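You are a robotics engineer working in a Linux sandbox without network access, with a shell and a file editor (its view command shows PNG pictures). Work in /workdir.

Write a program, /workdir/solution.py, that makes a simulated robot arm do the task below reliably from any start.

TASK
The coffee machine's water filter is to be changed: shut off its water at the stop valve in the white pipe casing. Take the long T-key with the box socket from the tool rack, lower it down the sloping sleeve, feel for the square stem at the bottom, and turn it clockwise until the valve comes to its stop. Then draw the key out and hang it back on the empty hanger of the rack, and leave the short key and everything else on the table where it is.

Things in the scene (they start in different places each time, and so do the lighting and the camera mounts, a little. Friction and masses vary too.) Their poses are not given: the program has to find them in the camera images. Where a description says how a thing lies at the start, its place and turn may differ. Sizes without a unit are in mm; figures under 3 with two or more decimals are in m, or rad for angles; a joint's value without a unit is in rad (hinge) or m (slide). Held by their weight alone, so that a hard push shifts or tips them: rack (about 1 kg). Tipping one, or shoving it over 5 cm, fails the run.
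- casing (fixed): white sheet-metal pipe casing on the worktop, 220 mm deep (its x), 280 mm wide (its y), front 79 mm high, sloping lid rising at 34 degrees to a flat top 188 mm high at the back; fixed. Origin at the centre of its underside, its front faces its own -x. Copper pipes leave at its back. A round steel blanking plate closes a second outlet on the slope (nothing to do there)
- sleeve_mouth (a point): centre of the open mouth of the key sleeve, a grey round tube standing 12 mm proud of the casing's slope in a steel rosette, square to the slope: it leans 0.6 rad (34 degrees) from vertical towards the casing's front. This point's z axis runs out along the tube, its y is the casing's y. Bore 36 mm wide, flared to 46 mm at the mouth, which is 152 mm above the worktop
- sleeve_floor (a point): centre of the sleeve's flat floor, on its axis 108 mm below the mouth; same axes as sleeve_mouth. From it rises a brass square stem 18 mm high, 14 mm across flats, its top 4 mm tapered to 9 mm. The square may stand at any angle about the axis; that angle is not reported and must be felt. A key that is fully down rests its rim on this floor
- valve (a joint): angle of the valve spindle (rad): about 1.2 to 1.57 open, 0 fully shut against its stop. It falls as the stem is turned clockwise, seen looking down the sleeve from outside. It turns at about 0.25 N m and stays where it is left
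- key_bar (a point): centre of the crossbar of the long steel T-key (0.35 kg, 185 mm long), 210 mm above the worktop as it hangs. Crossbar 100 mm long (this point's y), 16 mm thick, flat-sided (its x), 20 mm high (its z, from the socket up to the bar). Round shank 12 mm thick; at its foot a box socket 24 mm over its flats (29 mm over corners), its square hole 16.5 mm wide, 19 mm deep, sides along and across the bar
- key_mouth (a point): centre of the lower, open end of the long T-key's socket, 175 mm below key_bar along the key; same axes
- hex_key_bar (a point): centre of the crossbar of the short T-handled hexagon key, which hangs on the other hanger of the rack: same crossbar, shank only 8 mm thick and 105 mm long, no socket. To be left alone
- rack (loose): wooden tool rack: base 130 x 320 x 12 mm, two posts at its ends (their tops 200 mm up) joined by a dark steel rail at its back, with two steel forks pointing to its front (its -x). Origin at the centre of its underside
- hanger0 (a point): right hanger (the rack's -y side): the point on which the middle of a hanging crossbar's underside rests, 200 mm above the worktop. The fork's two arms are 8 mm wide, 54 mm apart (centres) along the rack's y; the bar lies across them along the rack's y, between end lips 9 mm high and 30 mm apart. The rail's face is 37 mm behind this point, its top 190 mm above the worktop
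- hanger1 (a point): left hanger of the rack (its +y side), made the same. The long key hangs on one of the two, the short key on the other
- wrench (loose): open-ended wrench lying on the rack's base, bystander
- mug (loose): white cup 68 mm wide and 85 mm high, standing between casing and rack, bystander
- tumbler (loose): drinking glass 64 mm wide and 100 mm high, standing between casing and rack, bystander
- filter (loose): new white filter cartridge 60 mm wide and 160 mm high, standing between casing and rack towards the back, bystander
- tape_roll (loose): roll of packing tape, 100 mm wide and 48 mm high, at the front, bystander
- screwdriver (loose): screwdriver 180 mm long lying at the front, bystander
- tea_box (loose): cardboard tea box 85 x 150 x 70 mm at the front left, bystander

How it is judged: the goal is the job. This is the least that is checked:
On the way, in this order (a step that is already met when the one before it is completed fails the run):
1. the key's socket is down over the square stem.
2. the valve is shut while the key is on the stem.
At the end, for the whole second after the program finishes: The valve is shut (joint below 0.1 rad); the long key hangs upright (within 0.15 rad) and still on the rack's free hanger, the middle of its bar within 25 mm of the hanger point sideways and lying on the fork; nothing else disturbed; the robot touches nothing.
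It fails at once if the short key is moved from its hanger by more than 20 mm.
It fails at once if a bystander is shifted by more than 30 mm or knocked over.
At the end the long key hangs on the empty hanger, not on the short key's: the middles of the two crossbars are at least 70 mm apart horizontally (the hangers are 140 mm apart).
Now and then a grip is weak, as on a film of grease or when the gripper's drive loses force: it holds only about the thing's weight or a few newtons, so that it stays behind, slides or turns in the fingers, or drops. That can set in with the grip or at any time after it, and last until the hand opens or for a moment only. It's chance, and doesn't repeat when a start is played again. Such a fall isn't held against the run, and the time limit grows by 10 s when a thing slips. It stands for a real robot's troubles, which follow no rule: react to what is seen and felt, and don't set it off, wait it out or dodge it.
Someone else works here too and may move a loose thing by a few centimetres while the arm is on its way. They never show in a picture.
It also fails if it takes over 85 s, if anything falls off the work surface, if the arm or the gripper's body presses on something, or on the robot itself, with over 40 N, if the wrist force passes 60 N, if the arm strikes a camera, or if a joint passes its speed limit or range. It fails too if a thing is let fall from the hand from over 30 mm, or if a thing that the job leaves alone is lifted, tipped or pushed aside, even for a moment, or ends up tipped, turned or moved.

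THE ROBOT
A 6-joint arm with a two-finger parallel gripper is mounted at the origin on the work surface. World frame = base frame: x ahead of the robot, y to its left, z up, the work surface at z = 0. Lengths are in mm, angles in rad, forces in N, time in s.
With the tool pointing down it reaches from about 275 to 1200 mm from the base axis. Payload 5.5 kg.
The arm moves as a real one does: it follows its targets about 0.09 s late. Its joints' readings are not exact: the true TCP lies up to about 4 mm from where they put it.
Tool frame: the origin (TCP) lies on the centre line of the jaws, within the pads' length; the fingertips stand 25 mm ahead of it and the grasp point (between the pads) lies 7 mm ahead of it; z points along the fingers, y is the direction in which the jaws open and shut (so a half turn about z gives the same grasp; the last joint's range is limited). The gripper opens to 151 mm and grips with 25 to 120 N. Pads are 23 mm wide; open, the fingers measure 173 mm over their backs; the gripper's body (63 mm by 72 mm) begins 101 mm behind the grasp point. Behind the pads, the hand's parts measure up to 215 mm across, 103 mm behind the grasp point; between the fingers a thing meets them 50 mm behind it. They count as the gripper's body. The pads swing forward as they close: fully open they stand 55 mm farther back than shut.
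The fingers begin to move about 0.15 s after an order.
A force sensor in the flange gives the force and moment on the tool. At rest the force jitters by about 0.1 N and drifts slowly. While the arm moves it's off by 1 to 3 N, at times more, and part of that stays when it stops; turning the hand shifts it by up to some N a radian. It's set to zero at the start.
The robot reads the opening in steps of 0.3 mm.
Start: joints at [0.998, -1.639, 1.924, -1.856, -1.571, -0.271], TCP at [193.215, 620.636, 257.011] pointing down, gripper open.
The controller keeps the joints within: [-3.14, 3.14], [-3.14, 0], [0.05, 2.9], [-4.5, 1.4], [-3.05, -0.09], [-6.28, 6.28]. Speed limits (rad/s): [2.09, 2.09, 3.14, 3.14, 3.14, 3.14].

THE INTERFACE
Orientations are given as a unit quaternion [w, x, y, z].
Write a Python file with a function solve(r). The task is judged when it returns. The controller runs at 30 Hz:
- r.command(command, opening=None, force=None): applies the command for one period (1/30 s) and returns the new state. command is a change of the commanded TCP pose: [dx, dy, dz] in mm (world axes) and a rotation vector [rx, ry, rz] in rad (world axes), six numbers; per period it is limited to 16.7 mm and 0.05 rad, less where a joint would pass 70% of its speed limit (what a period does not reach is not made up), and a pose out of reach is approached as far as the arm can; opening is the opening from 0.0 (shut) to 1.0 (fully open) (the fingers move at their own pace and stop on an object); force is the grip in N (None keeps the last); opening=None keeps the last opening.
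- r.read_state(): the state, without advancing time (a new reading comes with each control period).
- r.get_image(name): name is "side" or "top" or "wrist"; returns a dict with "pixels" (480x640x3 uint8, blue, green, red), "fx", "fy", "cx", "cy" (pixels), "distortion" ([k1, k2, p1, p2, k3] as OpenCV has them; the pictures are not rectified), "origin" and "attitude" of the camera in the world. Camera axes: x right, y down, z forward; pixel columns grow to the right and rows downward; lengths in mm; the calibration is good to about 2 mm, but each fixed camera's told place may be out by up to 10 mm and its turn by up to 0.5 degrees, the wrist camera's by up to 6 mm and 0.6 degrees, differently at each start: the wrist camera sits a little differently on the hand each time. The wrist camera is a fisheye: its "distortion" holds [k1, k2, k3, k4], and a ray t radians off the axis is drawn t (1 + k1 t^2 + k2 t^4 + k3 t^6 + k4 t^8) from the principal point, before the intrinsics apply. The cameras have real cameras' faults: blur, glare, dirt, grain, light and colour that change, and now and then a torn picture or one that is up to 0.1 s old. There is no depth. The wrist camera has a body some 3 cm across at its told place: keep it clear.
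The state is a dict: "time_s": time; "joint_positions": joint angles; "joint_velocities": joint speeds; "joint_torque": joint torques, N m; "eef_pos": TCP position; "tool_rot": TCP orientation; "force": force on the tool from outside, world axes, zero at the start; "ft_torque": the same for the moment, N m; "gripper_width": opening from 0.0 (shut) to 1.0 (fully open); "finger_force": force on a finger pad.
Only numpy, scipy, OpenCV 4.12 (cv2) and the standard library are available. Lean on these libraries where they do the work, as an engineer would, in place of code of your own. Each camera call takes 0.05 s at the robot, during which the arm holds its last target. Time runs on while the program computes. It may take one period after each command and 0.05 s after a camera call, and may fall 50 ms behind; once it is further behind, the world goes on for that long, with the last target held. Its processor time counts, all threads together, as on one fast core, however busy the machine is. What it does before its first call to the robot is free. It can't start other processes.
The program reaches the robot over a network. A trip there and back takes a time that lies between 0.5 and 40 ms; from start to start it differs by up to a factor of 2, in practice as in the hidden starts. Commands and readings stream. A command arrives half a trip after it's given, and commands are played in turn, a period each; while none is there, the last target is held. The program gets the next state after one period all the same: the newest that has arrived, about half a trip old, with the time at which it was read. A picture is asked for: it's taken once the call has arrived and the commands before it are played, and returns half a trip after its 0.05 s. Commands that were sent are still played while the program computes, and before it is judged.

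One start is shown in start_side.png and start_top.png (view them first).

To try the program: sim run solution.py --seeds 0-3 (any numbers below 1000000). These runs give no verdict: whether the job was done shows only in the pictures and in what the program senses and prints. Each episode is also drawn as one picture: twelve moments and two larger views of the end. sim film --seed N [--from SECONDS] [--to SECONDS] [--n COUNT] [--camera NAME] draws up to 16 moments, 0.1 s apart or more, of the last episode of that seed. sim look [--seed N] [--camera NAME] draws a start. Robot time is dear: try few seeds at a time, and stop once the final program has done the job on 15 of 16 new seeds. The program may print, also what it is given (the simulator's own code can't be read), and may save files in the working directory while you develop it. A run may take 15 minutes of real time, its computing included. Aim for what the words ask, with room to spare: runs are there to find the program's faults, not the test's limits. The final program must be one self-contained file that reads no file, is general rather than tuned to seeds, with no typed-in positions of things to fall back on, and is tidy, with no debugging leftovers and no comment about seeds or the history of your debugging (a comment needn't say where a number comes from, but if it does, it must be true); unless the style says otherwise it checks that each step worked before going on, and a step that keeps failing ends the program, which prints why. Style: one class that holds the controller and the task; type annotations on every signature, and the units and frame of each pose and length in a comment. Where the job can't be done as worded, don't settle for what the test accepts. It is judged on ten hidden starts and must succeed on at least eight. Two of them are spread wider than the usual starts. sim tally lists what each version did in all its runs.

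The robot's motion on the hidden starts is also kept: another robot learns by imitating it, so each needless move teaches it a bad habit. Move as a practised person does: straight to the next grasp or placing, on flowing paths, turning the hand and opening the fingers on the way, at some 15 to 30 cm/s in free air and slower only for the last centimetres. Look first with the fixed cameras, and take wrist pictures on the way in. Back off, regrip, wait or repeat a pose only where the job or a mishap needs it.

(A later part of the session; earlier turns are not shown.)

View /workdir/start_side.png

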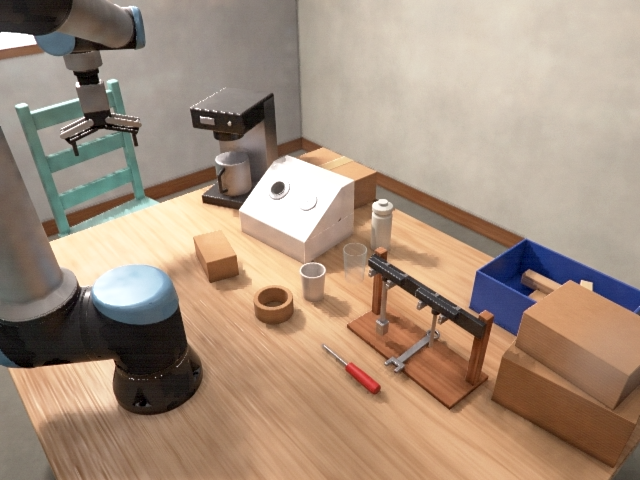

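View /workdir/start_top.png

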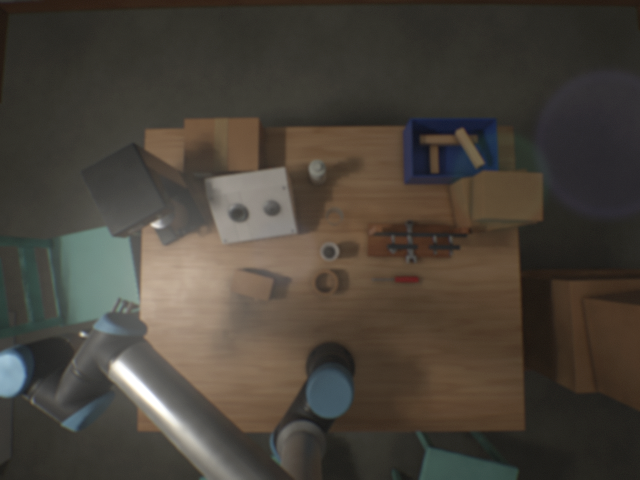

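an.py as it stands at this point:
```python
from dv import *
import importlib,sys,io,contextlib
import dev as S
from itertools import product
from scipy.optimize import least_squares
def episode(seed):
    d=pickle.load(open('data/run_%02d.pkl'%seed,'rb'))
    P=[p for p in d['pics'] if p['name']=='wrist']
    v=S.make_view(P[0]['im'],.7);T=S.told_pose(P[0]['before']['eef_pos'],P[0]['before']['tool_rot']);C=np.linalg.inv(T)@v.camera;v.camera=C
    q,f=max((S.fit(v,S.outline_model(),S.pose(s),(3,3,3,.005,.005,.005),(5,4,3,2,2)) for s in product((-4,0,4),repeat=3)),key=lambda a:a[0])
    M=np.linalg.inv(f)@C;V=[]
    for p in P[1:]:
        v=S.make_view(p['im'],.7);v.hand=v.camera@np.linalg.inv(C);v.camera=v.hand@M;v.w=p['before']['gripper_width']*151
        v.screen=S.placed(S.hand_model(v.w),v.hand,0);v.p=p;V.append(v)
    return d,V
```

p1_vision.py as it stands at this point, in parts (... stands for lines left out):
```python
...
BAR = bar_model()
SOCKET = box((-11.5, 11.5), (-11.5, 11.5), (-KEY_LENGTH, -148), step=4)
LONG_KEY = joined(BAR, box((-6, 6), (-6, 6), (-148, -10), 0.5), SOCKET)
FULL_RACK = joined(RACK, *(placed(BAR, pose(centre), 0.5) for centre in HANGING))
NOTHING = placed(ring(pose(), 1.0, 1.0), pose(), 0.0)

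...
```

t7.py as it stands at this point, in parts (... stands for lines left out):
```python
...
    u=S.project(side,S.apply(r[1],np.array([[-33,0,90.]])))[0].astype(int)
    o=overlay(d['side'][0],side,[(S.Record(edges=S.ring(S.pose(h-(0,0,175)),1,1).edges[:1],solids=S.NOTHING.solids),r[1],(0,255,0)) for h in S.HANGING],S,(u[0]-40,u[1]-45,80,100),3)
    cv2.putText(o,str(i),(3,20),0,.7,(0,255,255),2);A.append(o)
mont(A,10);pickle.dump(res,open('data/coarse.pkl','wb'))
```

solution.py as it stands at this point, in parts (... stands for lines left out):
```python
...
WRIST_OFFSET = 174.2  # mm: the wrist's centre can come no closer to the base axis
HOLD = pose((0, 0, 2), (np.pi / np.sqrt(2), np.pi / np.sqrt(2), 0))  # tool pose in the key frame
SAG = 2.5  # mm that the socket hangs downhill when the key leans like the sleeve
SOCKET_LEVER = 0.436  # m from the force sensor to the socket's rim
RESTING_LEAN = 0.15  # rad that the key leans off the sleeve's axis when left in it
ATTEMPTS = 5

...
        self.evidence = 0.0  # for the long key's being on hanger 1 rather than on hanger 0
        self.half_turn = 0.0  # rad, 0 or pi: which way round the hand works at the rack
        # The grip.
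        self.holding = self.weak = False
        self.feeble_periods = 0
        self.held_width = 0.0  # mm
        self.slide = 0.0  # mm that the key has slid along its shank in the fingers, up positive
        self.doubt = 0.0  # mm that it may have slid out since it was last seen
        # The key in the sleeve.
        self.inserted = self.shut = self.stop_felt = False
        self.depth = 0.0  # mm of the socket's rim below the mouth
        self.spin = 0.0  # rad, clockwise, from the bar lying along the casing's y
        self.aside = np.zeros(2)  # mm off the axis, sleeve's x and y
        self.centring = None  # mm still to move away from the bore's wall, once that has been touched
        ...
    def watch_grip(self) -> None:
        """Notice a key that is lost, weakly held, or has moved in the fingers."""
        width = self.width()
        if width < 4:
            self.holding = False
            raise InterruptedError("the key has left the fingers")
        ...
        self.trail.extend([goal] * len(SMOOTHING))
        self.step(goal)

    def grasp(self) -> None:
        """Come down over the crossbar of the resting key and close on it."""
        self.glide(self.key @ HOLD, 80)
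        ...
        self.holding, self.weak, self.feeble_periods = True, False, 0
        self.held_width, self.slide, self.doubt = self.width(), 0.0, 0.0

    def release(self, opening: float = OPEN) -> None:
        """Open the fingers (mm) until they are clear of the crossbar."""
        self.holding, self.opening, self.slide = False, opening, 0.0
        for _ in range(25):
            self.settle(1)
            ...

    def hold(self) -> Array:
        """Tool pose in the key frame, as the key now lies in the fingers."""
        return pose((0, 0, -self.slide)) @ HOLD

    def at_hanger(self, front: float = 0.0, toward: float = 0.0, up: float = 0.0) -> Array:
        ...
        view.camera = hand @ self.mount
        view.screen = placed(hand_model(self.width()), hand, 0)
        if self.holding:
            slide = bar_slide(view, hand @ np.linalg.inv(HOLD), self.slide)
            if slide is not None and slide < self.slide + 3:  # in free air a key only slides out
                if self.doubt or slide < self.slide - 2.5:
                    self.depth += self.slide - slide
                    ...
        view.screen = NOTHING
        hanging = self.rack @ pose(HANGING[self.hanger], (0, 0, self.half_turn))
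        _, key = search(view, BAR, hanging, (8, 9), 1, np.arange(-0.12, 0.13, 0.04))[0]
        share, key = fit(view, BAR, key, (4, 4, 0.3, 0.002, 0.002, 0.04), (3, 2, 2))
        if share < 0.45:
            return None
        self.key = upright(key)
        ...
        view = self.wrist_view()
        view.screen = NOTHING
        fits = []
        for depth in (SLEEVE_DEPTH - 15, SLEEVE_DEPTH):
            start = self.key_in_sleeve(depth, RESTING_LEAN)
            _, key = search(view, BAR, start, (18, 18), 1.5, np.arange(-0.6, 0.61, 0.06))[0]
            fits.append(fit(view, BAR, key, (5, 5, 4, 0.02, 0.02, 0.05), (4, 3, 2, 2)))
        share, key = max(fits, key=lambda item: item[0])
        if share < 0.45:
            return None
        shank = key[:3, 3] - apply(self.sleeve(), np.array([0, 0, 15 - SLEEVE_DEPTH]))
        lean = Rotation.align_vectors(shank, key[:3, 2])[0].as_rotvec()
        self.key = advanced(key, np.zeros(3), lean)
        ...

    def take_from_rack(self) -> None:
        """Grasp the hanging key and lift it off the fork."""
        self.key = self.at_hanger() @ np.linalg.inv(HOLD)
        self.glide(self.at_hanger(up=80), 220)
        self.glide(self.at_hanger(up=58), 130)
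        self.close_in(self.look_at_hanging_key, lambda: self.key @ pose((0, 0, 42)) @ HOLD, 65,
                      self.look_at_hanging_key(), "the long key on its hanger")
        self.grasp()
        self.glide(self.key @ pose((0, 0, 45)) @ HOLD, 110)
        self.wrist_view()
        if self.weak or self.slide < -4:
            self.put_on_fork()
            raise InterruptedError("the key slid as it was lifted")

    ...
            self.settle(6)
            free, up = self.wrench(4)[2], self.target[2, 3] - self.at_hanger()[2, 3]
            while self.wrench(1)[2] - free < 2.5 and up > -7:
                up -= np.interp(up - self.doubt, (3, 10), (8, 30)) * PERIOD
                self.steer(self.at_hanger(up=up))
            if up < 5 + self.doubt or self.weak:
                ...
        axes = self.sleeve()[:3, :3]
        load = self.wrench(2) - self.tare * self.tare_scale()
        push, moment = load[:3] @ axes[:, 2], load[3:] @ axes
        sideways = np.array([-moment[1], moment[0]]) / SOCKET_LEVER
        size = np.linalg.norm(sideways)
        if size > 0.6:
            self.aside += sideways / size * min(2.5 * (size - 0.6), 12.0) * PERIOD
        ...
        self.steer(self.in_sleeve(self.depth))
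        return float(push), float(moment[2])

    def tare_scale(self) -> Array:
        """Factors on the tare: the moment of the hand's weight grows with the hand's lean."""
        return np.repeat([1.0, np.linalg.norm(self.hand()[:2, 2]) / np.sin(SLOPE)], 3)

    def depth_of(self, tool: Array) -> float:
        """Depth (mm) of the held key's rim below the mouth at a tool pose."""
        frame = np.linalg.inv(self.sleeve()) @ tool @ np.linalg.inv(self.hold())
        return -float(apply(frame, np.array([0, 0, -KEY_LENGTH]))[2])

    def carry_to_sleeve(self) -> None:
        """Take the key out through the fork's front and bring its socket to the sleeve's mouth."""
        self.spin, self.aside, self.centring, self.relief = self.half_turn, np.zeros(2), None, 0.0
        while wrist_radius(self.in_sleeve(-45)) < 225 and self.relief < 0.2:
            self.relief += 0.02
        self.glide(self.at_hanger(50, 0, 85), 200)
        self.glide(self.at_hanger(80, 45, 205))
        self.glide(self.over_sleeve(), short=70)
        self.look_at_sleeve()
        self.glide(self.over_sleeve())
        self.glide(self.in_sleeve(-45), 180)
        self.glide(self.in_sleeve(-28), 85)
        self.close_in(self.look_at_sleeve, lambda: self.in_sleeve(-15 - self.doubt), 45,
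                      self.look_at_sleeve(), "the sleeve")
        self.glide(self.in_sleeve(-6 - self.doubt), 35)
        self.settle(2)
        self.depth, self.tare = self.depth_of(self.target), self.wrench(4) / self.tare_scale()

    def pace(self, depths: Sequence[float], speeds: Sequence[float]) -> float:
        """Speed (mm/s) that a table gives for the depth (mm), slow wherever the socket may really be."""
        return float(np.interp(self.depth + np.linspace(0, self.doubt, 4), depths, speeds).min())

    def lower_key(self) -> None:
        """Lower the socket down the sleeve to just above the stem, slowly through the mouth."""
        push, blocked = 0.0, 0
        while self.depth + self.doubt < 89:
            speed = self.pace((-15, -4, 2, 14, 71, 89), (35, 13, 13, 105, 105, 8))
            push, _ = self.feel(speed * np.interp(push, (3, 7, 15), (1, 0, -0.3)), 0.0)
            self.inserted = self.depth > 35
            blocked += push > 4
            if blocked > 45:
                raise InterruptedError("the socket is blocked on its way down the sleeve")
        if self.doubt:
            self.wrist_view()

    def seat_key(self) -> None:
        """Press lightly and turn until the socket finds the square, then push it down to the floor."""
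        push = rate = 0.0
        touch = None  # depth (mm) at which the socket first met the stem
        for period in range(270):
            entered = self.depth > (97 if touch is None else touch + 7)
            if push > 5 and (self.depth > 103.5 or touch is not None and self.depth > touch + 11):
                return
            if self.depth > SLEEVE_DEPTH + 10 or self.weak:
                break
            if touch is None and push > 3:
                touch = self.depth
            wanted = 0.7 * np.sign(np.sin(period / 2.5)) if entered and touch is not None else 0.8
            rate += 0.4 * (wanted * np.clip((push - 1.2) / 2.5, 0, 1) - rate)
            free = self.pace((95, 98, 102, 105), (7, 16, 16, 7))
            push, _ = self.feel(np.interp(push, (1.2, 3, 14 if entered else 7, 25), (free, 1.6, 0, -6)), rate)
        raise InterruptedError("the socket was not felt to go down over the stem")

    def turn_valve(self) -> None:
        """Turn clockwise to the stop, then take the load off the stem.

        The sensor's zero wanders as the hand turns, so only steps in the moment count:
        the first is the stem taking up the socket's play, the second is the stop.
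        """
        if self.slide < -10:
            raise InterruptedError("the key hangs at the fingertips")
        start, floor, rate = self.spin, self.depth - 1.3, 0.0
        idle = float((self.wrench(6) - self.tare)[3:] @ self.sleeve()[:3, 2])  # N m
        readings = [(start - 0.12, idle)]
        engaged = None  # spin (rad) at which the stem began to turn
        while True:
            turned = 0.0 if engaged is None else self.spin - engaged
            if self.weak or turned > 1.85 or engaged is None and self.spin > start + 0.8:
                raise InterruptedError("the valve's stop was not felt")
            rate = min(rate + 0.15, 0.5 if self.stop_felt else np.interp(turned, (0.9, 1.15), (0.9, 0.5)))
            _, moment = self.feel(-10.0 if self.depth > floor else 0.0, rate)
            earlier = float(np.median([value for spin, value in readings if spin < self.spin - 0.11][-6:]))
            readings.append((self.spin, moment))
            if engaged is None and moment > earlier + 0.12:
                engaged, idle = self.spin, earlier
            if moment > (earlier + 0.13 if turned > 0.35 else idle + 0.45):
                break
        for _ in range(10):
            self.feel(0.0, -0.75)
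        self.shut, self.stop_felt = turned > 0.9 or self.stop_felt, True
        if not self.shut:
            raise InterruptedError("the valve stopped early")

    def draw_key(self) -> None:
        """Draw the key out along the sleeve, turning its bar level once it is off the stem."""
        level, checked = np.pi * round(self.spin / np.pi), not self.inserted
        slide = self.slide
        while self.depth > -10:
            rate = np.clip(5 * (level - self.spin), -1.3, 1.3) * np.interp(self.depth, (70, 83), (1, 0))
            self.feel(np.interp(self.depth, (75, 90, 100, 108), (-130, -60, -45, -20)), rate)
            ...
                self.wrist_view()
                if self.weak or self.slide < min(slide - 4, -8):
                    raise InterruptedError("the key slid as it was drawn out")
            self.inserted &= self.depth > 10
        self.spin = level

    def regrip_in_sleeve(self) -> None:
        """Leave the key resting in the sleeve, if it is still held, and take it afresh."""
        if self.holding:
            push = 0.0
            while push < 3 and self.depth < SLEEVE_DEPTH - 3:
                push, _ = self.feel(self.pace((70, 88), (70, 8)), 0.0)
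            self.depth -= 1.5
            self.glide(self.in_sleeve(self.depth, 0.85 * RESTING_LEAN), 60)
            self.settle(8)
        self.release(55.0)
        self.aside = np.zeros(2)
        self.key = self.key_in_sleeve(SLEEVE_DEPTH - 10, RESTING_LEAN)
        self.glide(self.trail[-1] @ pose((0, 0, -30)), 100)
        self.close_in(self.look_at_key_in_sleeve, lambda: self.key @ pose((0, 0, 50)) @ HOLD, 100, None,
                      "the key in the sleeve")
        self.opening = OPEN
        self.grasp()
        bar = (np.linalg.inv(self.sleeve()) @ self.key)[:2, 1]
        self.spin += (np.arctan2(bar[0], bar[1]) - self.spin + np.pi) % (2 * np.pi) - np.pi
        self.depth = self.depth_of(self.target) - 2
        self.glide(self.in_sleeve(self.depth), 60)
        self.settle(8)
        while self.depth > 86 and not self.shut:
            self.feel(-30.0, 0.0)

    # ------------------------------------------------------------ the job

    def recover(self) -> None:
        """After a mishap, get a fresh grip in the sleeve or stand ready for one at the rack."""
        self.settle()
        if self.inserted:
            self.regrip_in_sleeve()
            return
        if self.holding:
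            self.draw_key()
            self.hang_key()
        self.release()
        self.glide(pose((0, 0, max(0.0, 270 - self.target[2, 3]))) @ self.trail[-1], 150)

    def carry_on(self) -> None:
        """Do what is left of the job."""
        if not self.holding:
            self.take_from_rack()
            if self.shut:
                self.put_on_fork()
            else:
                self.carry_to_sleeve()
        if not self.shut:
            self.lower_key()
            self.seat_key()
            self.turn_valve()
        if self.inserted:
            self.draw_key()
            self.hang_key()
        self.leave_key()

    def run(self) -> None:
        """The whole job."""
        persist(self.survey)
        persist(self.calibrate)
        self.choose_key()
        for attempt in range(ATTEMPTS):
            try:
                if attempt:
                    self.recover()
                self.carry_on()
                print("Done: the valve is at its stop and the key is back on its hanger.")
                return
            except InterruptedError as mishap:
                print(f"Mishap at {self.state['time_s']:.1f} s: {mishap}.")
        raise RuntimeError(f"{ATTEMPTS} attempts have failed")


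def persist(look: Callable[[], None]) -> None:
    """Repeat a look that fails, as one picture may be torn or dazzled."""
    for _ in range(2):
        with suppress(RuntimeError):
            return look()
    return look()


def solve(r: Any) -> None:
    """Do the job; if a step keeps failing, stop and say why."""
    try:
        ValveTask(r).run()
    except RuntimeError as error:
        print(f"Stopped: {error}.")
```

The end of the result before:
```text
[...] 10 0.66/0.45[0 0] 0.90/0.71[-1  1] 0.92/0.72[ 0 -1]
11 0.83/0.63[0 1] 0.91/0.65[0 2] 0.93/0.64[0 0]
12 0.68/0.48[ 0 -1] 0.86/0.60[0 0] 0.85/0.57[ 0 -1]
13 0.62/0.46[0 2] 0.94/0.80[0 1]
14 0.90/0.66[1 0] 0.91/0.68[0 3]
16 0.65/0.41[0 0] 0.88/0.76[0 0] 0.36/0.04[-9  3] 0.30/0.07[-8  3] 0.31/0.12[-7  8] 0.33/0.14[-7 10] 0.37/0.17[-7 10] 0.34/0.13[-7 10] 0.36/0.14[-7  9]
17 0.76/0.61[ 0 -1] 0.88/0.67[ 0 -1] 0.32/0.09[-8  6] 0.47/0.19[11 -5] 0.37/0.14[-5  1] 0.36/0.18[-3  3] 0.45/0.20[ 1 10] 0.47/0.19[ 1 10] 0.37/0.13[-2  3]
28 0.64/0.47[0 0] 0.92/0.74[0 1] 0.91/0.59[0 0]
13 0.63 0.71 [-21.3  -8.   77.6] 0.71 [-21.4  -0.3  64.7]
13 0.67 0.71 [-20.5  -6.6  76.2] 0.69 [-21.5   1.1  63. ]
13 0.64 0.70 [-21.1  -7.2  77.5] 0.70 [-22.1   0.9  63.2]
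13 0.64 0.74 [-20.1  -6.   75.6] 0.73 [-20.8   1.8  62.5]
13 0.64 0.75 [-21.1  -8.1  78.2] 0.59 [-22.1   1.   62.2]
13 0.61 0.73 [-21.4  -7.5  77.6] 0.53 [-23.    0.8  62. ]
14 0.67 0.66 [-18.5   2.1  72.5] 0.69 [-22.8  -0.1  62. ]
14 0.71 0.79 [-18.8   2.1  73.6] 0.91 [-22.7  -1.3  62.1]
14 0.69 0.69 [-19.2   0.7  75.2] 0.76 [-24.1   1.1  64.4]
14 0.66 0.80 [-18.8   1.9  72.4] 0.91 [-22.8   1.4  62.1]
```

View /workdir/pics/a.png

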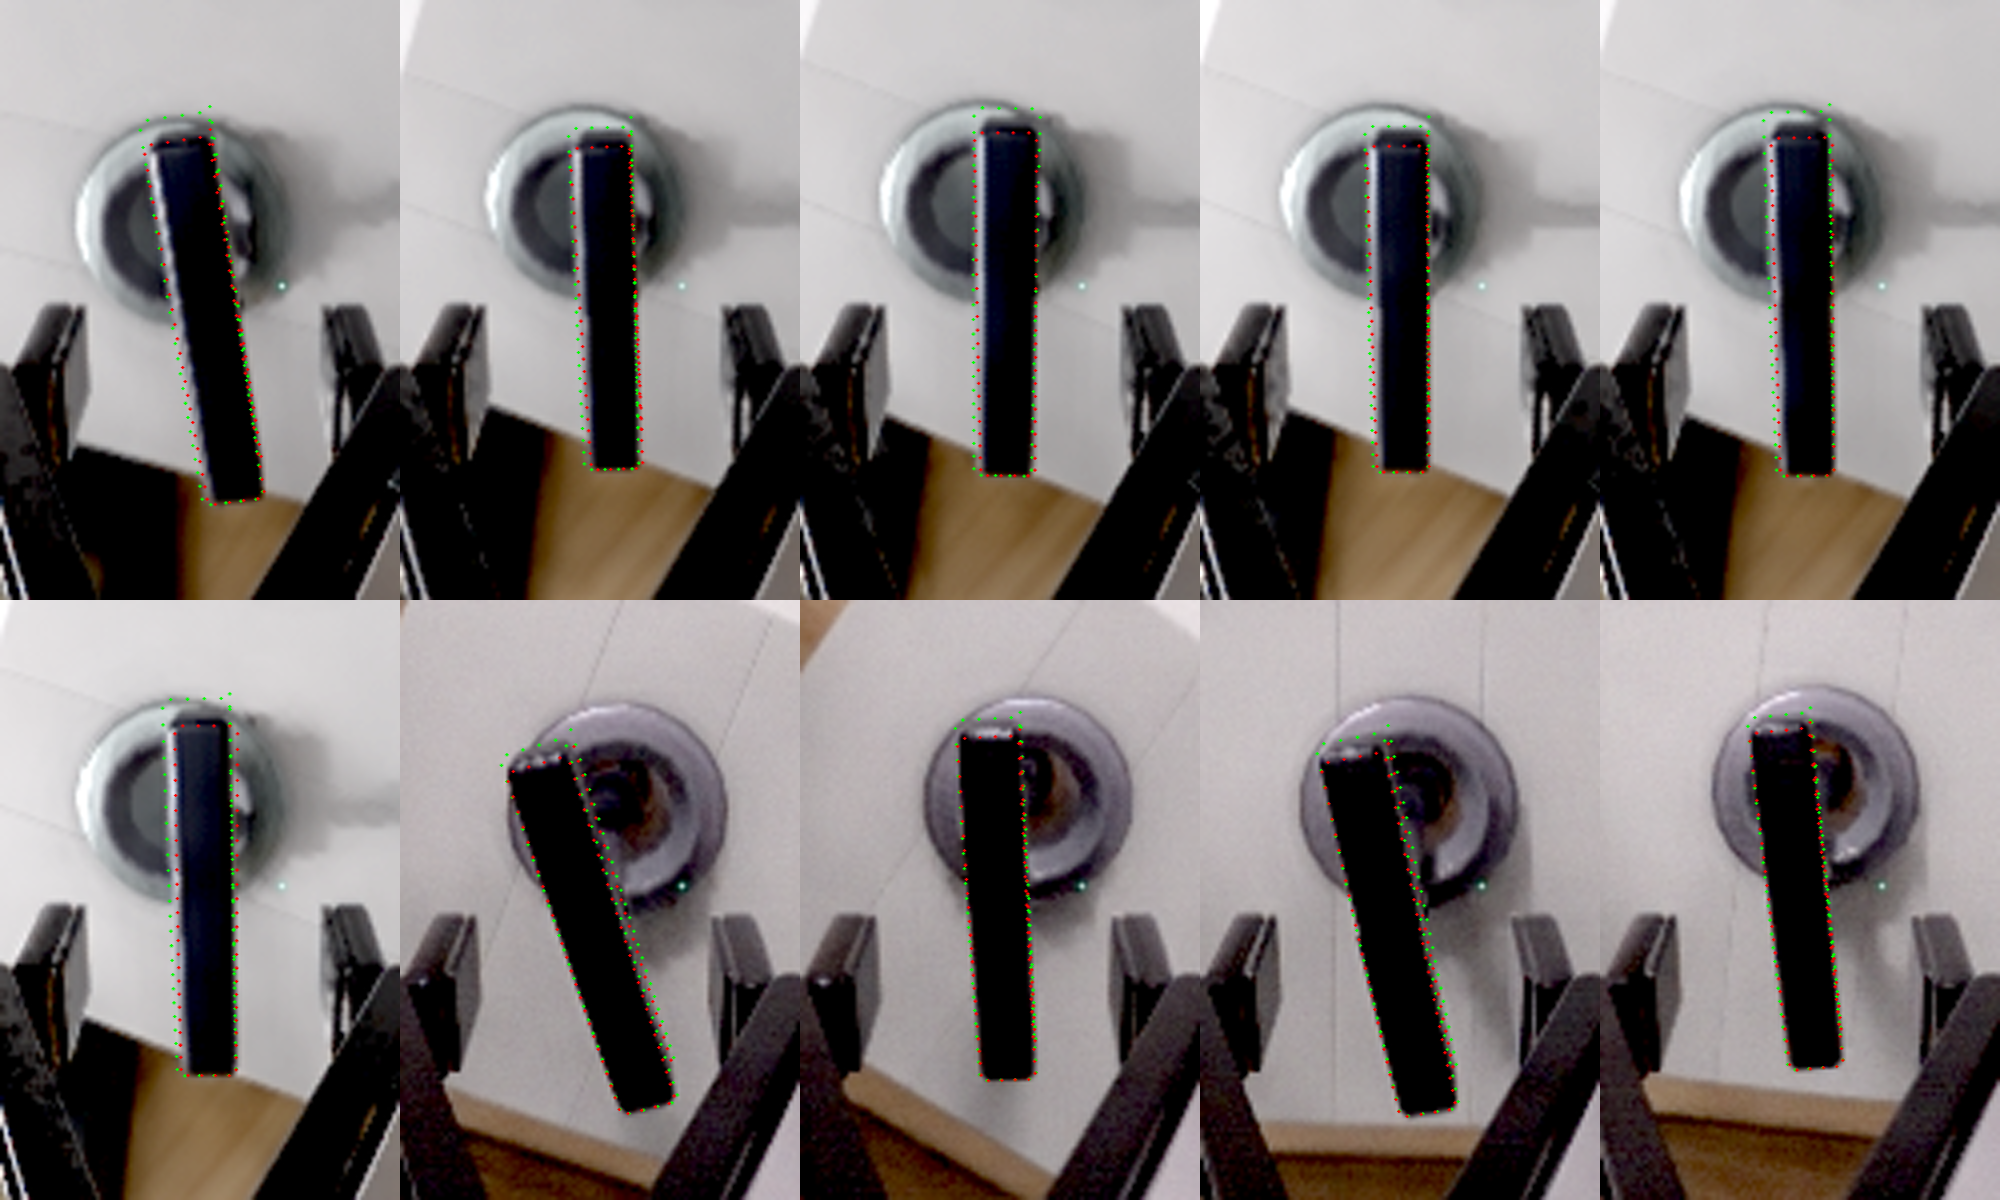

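```bash
cd /workdir; python3 - <<'E'
t=open('p2_task.py').read()
def rep(a,b,n=1):
    global t
    assert t.count(a)>=1,a
    t=t.replace(a,b)
def between(a,b,new):
    global t
    i=t.index(a);j=t.index(b,i);t=t[:i]+new+t[j:]
rep("""        share, key = fit(view, BAR, key, (4, 4, 0.3, 0.002, 0.002, 0.04), (3, 2, 2))
        if share < 0.45:""","""        _, key = fit(view, BAR, key, (4, 4, 0.3, 0.002, 0.002, 0.04), (3, 2, 2))
        if match(view, BAR, key) < 0.3:""")
between("        fits = []\n        for depth in (SLEEVE","        shank = key","""        fits = []
        for depth, lean in ((SLEEVE_DEPTH + 1, RESTING_LEAN), (SLEEVE_DEPTH - 13, 1.3 * RESTING_LEAN)):
            start = self.key_in_sleeve(depth, lean)
            _, key = search(view, BAR, start, (18, 18), 1.5, np.arange(-0.8, 0.81, 0.06))[0]
            _, key = fit(view, BAR, key, (5, 5, 0.5, 0.01, 0.01, 0.05), (4, 3, 2, 2))
            fits.append((match(view, BAR, key) - 0.015 * apart(key, start), key))
        score, key = max(fits, key=lambda item: item[0])
        if score < 0.2:
            return None
""")
rep("RESTING_LEAN = 0.15","RESTING_LEAN = 0.14")
rep("""SOCKET_LEVER = 0.436  # m from the force sensor to the socket's rim
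""","""SENSOR_BACK = 257.0  # mm from the TCP back to the force sensor
""")
rep("""        sideways = np.array([-moment[1], moment[0]]) / SOCKET_LEVER
""","""        lever = (self.rim(self.target) - apply(self.target, np.array([0, 0, -SENSOR_BACK]))) @ axes / 1000
        sideways = np.cross(moment, lever)[:2] / (lever @ lever)
""")
between("    def tare_scale","    def carry_to_sleeve",'''    def tare_scale(self) -> Array:
        """Factors on the tare: the moment of the hand's weight grows with the hand's lean."""
        return np.repeat([1.0, np.linalg.norm(self.hand()[:2, 2]) / np.sin(SLOPE)], 3)

    def rim(self, tool: Array) -> Array:
        """Centre of the held key's rim (mm, world) at a tool pose."""
        return apply(tool @ np.linalg.inv(self.hold()), np.array([0, 0, -KEY_LENGTH]))

    def rim_in_sleeve(self) -> Array:
        """Centre of the held key's rim as commanded, in the sleeve's frame (mm, z out of the tube)."""
        return apply(np.linalg.inv(self.sleeve()), self.rim(self.target))

''')
between("    def carry_to_sleeve","    def pace",'''    def carry_to_sleeve(self) -> None:
        """Take the key out through the fork's front and over to the casing."""
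        self.spin, self.aside, self.relief = self.half_turn, np.zeros(2), 0.0
        while wrist_radius(self.in_sleeve(-45)) < 225 and self.relief < 0.2:
            self.relief += 0.02
        self.glide(self.key @ pose((0, 0, 45)) @ self.hold(), 150)
        self.glide(self.at_hanger(50, 0, 85), 220)
        self.glide(self.at_hanger(80, 45, 205))
        self.line_up()

    def line_up(self) -> None:
        """Bring the socket to the sleeve's mouth, and note what the force sensor reads without contact."""
        self.glide(self.over_sleeve(), short=70)
        self.look_at_sleeve()
        self.glide(self.over_sleeve())
        self.glide(self.in_sleeve(-45), 180)
        self.glide(self.in_sleeve(-28), 85)
        self.close_in(self.look_at_sleeve, lambda: self.in_sleeve(-15 - self.doubt), 45,
                      self.look_at_sleeve(), "the sleeve")
        self.glide(self.in_sleeve(-6 - self.doubt), 35)
        self.settle(2)
        self.depth, self.centring = -self.rim_in_sleeve()[2], None
        self.tare = self.wrench(4) / self.tare_scale()

''')
rep("            self.inserted = self.depth > 35\n","")
between("    def seat_key","    def turn_valve",'''    def seat_key(self) -> None:
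        """Press lightly and turn until the socket finds the square, then push it down to the floor.

        Once the square bites, turning on would work the valve with the socket half on,
        so from then on the hand only turns to take the load off.
        """
        push, moment = self.feel(0.0, 0.0)
        idle, rate = moment, 0.0  # moment (N m) without load; rad/s
        bite = None  # period and depth (mm) of the last progress since the square bit
        for period in range(300):
            twist = moment - idle
            if push > 7 and self.depth > SLEEVE_DEPTH - 3.5 and abs(twist) < 0.1:
                return
            if self.depth > SLEEVE_DEPTH + 10 or self.weak:
                break
            if bite is None and push > 1.2 and abs(twist) > 0.12 or self.depth > (bite[1] + 1 if bite else 100.5):
                bite = period, self.depth
            stalled = bite and period > bite[0] + 25 and abs(twist) < 0.1
            if bite and not stalled:
                wanted = np.clip(-4 * twist, -0.6, 0.6) * (abs(twist) > 0.05)
            else:
                wanted = 0.8 * np.clip((push - 1.2) / 2.5, 0, 1)
            rate += 0.4 * (wanted - rate)
            if push < 1.2 and abs(twist) < 0.05:
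                idle += 0.1 * twist
            elif abs(twist) < 0.1:
                idle += np.sign(twist) * min(abs(twist), 0.25 * abs(rate) * PERIOD)
            free = self.pace((96, 99, 102, 105), (7, 16, 16, 7))
            speeds = (free, 5, 0, -6) if bite else (free, 1.6, 0, -6)
            push, moment = self.feel(np.interp(push, (1.2, 3, 14 if bite else 7, 25), speeds), rate)
        raise InterruptedError("the socket was not felt to go down over the stem")

''')
between("        engaged = None  # spin","    def draw_key",'''        engaged = None  # spin (rad) at which the stem began to turn
        before = self.turned
        while True:
            turned = 0.0 if engaged is None else self.spin - engaged
            self.turned = before + turned
            if self.weak:
                raise InterruptedError("the grip gave way")
            if turned > 1.85 or engaged is None and self.spin > start + 0.8:
                raise InterruptedError("the valve's stop was not felt")
            rate = min(rate + 0.15, 0.5 if before else np.interp(turned, (0.9, 1.15), (0.9, 0.5)))
            _, moment = self.feel(-10.0 if self.depth > floor else 0.0, rate)
            earlier = float(np.median([value for spin, value in readings if spin < self.spin - 0.11][-6:]))
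            readings.append((self.spin, moment))
            if engaged is None and moment > earlier + 0.12:
                engaged, idle = self.spin, earlier
            if moment > (earlier + 0.13 if turned > 0.35 else idle + 0.45):
                break
        self.shut, self.stop_felt = self.turned > 0.9 or self.stop_felt, True
        for _ in range(10):
            self.feel(0.0, -0.75)
        if not self.shut:
            raise InterruptedError("the valve stopped early")

''')
rep("""        level, checked = np.pi * round(self.spin / np.pi), not self.inserted
""","""        level, checked = np.pi * round(self.spin / np.pi), self.depth < 60
""")
rep("            self.inserted &= self.depth > 10\n","")
rep("self.inserted = self.shut = self.stop_felt = False\n","self.shut = self.stop_felt = False\n        self.turned = 0.0  # rad that the valve has been felt to turn\n")
rep("""        self.glide(self.key @ pose((0, 0, 45)) @ HOLD, 110)
        self.wrist_view()
        if self.weak or self.slide < -4:
""","""        self.glide(self.key @ pose((0, 0, 29)) @ HOLD, 75)
        self.wrist_view()
        if self.weak or self.slide < -4:
            self.doubt = 20.0 + self.slide
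""")
rep("(3, 10), (8, 30))","(3, 10), (10, 30))")
rep("up -= np.interp","up -= np.interp")
between("    def grasp(self)","    def release",'''    def grasp(self, grip: Array = HOLD, speed: float = 80.0) -> None:
        """Come down at speed mm/s to a tool pose given in the resting key's frame, and close the fingers."""
        self.grip = grip
        self.glide(self.key @ grip, speed)
        self.settle(6)
        self.opening = 0.0
        for _ in range(30):
            self.settle(1)
            if self.state["finger_force"] > 0.8 * GRIP:
                break
        self.settle(1)
        if self.state["finger_force"] < GRIP / 2 or not 5 < self.width() < 17:
            raise InterruptedError("the fingers have no firm hold of the key")
        self.holding, self.weak, self.feeble_periods = True, False, 0
        self.held_width, self.slide, self.doubt = self.width(), 0.0, 0.0

''')
rep("        if width < 4:","        if width < 3:")
rep("self.holding, self.opening, self.slide = False, opening, 0.0","self.holding, self.opening, self.slide, self.grip = False, opening, 0.0, HOLD")
rep("return pose((0, 0, -self.slide)) @ HOLD","return pose((0, 0, -self.slide)) @ self.grip")
rep("        self.holding = self.weak = False\n","        self.holding = self.weak = False\n        self.grip = HOLD  # tool pose in the key frame when the fingers closed\n")
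rep("""            slide = bar_slide(view, hand @ np.linalg.inv(HOLD), self.slide)
""","""            slide = bar_slide(view, hand @ np.linalg.inv(HOLD), self.slide) if self.grip is HOLD else None
""")
between("    def regrip_in_sleeve","    def run",'''    def regrip_in_sleeve(self) -> None:
        """Leave the key resting in the sleeve, if it is still held, and take it afresh by its crossbar."""
        back = 30.0 if self.grip is HOLD else 90.0  # mm to clear the key
        if self.holding:
            push = 0.0
            while push < 3 and self.depth < SLEEVE_DEPTH - 3:
                push, _ = self.feel(self.pace((70, 88), (70, 8)), 0.0)
            self.depth -= 1.5
            self.glide(self.in_sleeve(self.depth, 0.85 * RESTING_LEAN), 60)
            self.settle(8)
        self.release(55.0)
        self.aside = np.zeros(2)
        self.key = self.key_in_sleeve(SLEEVE_DEPTH - 10, RESTING_LEAN)
        self.glide(self.trail[-1] @ pose((0, 0, -back)), 150)
        if back > 30:
            self.glide(self.key @ pose((0, 0, 95)) @ HOLD)
        self.close_in(self.look_at_key_in_sleeve, lambda: self.key @ pose((0, 0, 50)) @ HOLD, 100, None,
                      "the key in the sleeve", 7)
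        self.opening = OPEN
        self.grasp()
        bar = (np.linalg.inv(self.sleeve()) @ self.key)[:2, 1]
        self.spin += (np.arctan2(bar[0], bar[1]) - self.spin + np.pi) % (2 * np.pi) - np.pi
        self.depth = -self.rim_in_sleeve()[2] - 2
        self.glide(self.in_sleeve(self.depth), 60)
        self.settle(8)
        while self.depth > 86 and not self.shut:
            self.feel(-30.0, 0.0)

    # ------------------------------------------------------------ a key that has dropped

    def find_dropped_key(self) -> Array:
        """Pose of the lying frame of a key that has dropped onto the worktop below the hand."""
        below = self.target[:2, 3]
        for shift in ((0, -70), (-60, 60), (-60, -200)):
            self.glide(pose((*(below + shift), 370)) @ HOLD)
            self.settle(16)
            view = self.wrist_view()
            view.screen = joined(view.screen, placed(CASING, self.casing, 0))
            found = []
            for tile in product(range(-200, 101, 100), range(-200, 201, 100)):
                found += search(view, LYING_KEY, pose((*(below + tile), 0)), (52, 52), 4,
                                np.arange(0, 2 * np.pi, 0.09))[:2]
            fits = [fit(view, LYING_KEY, frame, LYING_SPREAD)[1]
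                    for _, frame in sorted(found, key=lambda item: -item[0])[:10]]
            lying = max(fits, key=lambda frame: match(view, LYING_KEY, frame))
            if match(view, LYING_KEY, lying) > 0.4:
                return lying
        raise RuntimeError("the key has dropped and is not to be seen lying on the worktop")

    def look_at_lying_key(self) -> Array | None:
        """Pose of the key on the worktop, if a wrist picture shows it near where it was."""
        view = self.wrist_view()
        _, lying = search(view, LYING_KEY, self.key @ np.linalg.inv(LYING), (12, 12), 2, (-0.05, 0, 0.05))[0]
        _, lying = fit(view, LYING_KEY, lying, LYING_SPREAD)
        if match(view, LYING_KEY, lying) < 0.3:
            return None
        self.key = lying @ LYING
        return self.key

    def shank_grip(self) -> Array:
        """Tool pose in the lying key's frame for a grasp of its shank that is in reach and has room."""
        fixtures = joined(placed(CASING, self.casing, 0), placed(FULL_RACK, self.rack, 0)).solids
        corners = np.array(list(product((-25, 25), (-50, 0, 50), range(-200, 0, 25))))
        for lean in (0.45, 0.2):
            grips = [pose((0, 0, -45), (0, -np.pi / 2 - lean, 0)) @ pose((0, 0, -17), (0, 0, roll)) for roll in (0, np.pi)]
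            grip = min(grips, key=lambda each: np.linalg.norm(turn_between(self.target, self.key @ each)))
            points = apply(self.key @ grip, corners)
            room = (fixtures @ np.c_[points, np.ones(len(points))].T).max(axis=1).min()
            if room > 10 and wrist_radius(self.key @ grip @ pose((0, 0, -110))) > 200:
                return grip
        raise RuntimeError("the key has dropped where the hand cannot get at it")

    def stand_key_in_sleeve(self) -> None:
        """Pick a dropped key up by its shank and put it into the sleeve, where its crossbar can be taken."""
        self.key = self.find_dropped_key() @ LYING
        grip = self.shank_grip()
        self.opening = 30.0
        self.glide(pose((0, 0, 110)) @ self.key @ grip @ pose((0, 0, -110)))
        self.close_in(self.look_at_lying_key, lambda: self.key @ grip @ pose((0, 0, -100)), 200, None,
                      "the dropped key")
        self.glide(self.key @ grip @ pose((0, 0, -25)), 120)
        self.settle(8)
        free, gap = self.wrench(4)[2], 25.0
        while gap > -3 and self.wrench(1)[2] - free < 4:
            gap -= np.interp(gap, (5, 20), (9, 25)) * PERIOD
            self.steer(self.key @ grip @ pose((0, 0, -gap)))
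        if gap > 6:
            raise RuntimeError("something lies in the way of the dropped key")
        self.grasp(grip @ pose((0, 0, -max(gap + 2.5, 0))), 20)
        self.glide(pose((0, 0, 330)) @ self.trail[-1], 200)
        self.settle()
        view = self.wrist_view()
        view.screen = placed(hand_model(self.width()), self.hand(), 0)
        _, key = fit(view, LONG_KEY, self.hand() @ np.linalg.inv(self.grip), (3, 0.5, 3, 0.01, 0.06, 0.03), (9, 6, 4, 2, 2))
        self.grip = np.linalg.inv(key) @ self.hand()
        self.spin, self.aside, self.relief = 0.0, np.zeros(2), 0.0
        self.glide(pose((0, 0, 60)) @ self.over_sleeve())
        self.line_up()
        self.lower_key()
        self.regrip_in_sleeve()
        self.retare()

    def retare(self) -> None:
        """Lift the regrasped key off the stem and note anew what the force sensor reads without contact."""
        self.depth = min(self.depth, 84.0)
        self.glide(self.in_sleeve(self.depth), 40)
        self.settle(18)
        self.tare = self.wrench(5) / self.tare_scale()

    # ------------------------------------------------------------ the job

    def recover(self) -> None:
        """After a mishap, get a fresh grip in the sleeve or stand ready for one at the rack."""
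        self.settle()
        *across, out = self.rim_in_sleeve()
        if np.linalg.norm(across) < 25 and out < (-35 if self.holding else 10):
            self.regrip_in_sleeve()
            return
        if self.holding:
            self.draw_key()
            self.hang_key()
        self.release()
        if apart(self.target, self.at_hanger()) > 25:
            self.glide(pose((0, 0, max(0.0, 300 - self.target[2, 3]))) @ self.trail[-1])
            self.stand_key_in_sleeve()

    def carry_on(self) -> None:
        """Do what is left of the job."""
        if not self.holding:
            self.take_from_rack()
            if self.shut:
                self.put_on_fork()
            else:
                self.carry_to_sleeve()
        if not self.shut:
            self.lower_key()
            self.seat_key()
            self.turn_valve()
        if self.holding:
            self.draw_key()
            self.hang_key()
        self.leave_key()

''')
# a regrasp always ends off the stem with a fresh tare
rep("""        while self.depth > 86 and not self.shut:
            self.feel(-30.0, 0.0)
""","""        self.tare = self.wrench(5) / self.tare_scale()
""")
rep("""        self.depth = -self.rim_in_sleeve()[2] - 2
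        self.glide(self.in_sleeve(self.depth), 60)
        self.settle(8)
""","""        self.glide(self.in_sleeve(-self.rim_in_sleeve()[2] - 2), 60)
        self.depth = 84.0
        self.glide(self.in_sleeve(self.depth), 40)
        self.settle(16)
""")
between("        self.retare()\n","    # ------------------------------------------------------------ the job","\n")
rep("""        self.key = self.at_hanger() @ np.linalg.inv(HOLD)
""","""        self.key = self.at_hanger() @ np.linalg.inv(HOLD)
""")
open('p2_task.py','w').write(t)
t=open('p1_vision.py').read()
rep("FULL_RACK =","""# The key's pose in a frame on the worktop (z up) when it lies flat, and how far (mm, rad) that may be off.
LYING = pose((-50, 0, 8), (0, -np.pi / 2 - 0.02, 0))
LYING_KEY = placed(LONG_KEY, LYING)
LYING_SPREAD = (6, 6, 3, 0.03, 0.06, 0.06)
FULL_RACK =""")
open('p1_vision.py','w').write(t)
E
cat p1_vision.py p2_task.py p3_dev.py > dev.py; cat > t10.py <<'E'
from an import *
co=pickle.load(open('data/coarse.pkl','rb'));A=[]
print(S.apply(S.LYING,np.array([[0,0,0],[0,0,-175.],[1,0,0]])))
g=S.pose((0,0,-45),(0,-np.pi/2-.45,0))@S.pose((0,0,-17));print(S.LYING@g)
for seed,below in ((16,(457,-118)),):
    d,V=episode(seed)
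    for v in V[-7:-4]:
        t=time.process_time();found=[]
        for tile in product(range(-200,101,100),range(-200,201,100)):
            found+=S.search(v,S.LYING_KEY,S.pose((*(np.array(below)+tile),0)),(52,52),4,np.arange(0,2*np.pi,.09))[:2]
        fs=[S.fit(v,S.LYING_KEY,f,S.LYING_SPREAD)[1] for _,f in sorted(found,key=lambda a:-a[0])[:10]]
        print(time.process_time()-t,[(round(S.match(v,S.LYING_KEY,f),2),p6(f).round()) for f in fs[:5]])
        f=max(fs,key=lambda f:S.match(v,S.LYING_KEY,f));A.append(overlay(v.p['im'],v,[(S.LYING_KEY,f,(0,255,0))],S))
mont(A,3)
E
OPENBLAS_NUM_THREADS=1 python3 t10.py
```

View /workdir/pics/a.png

```text
[[-50.      0.      8.   ]
 [124.965   0.     11.5  ]
 [-50.02    0.      9.   ]]
[[ -0.892   0.      0.453 -12.708]
 [  0.      1.      0.      0.   ]
 [ -0.453   0.     -0.892  24.057]
 [  0.      0.      0.      1.   ]]
0.86640593 [(0.51, array([ 513., -259.,    0.,   -0.,    1.,  103.])), (0.48, array([ 517., -258.,   -0.,    0.,    0.,  106.])), (0.53, array([ 248., -160.,   -3.,    0.,   -6.,  -30.])), (0.36, array([ 580., -345.,    1.,    0.,   -3.,  -74.])), (0.47, array([ 500., -261.,   -1.,   -1.,   -1.,   97.]))]
0.8680022009999999 [(0.38, array([ 576., -346.,    1.,    0.,   -3.,  -74.])), (0.43, array([ 511., -261.,    0.,   -1.,   -0.,  103.])), (0.44, array([ 592., -342.,    1.,   -0.,   -2.,  -75.])), (0.55, array([546., 130.,  -0.,   0.,  -0.,  67.])), (0.43, array([ 511., -261.,    0.,   -1.,   -0.,  103.]))]
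0.9067763370000002 [(0.53, array([399.,  83.,   0.,  -0.,   0., 176.])), (0.17, array([351.,  52.,  -1.,  -0.,  -3.,  11.])), (0.44, array([ 511., -261.,    0.,   -0.,    0.,  103.])), (0.08, array([479.,  37.,  -0.,   0.,  -2., 171.])), (0.44, array([ 511., -261.,    0.,   -0.,    0.,  103.]))]
```

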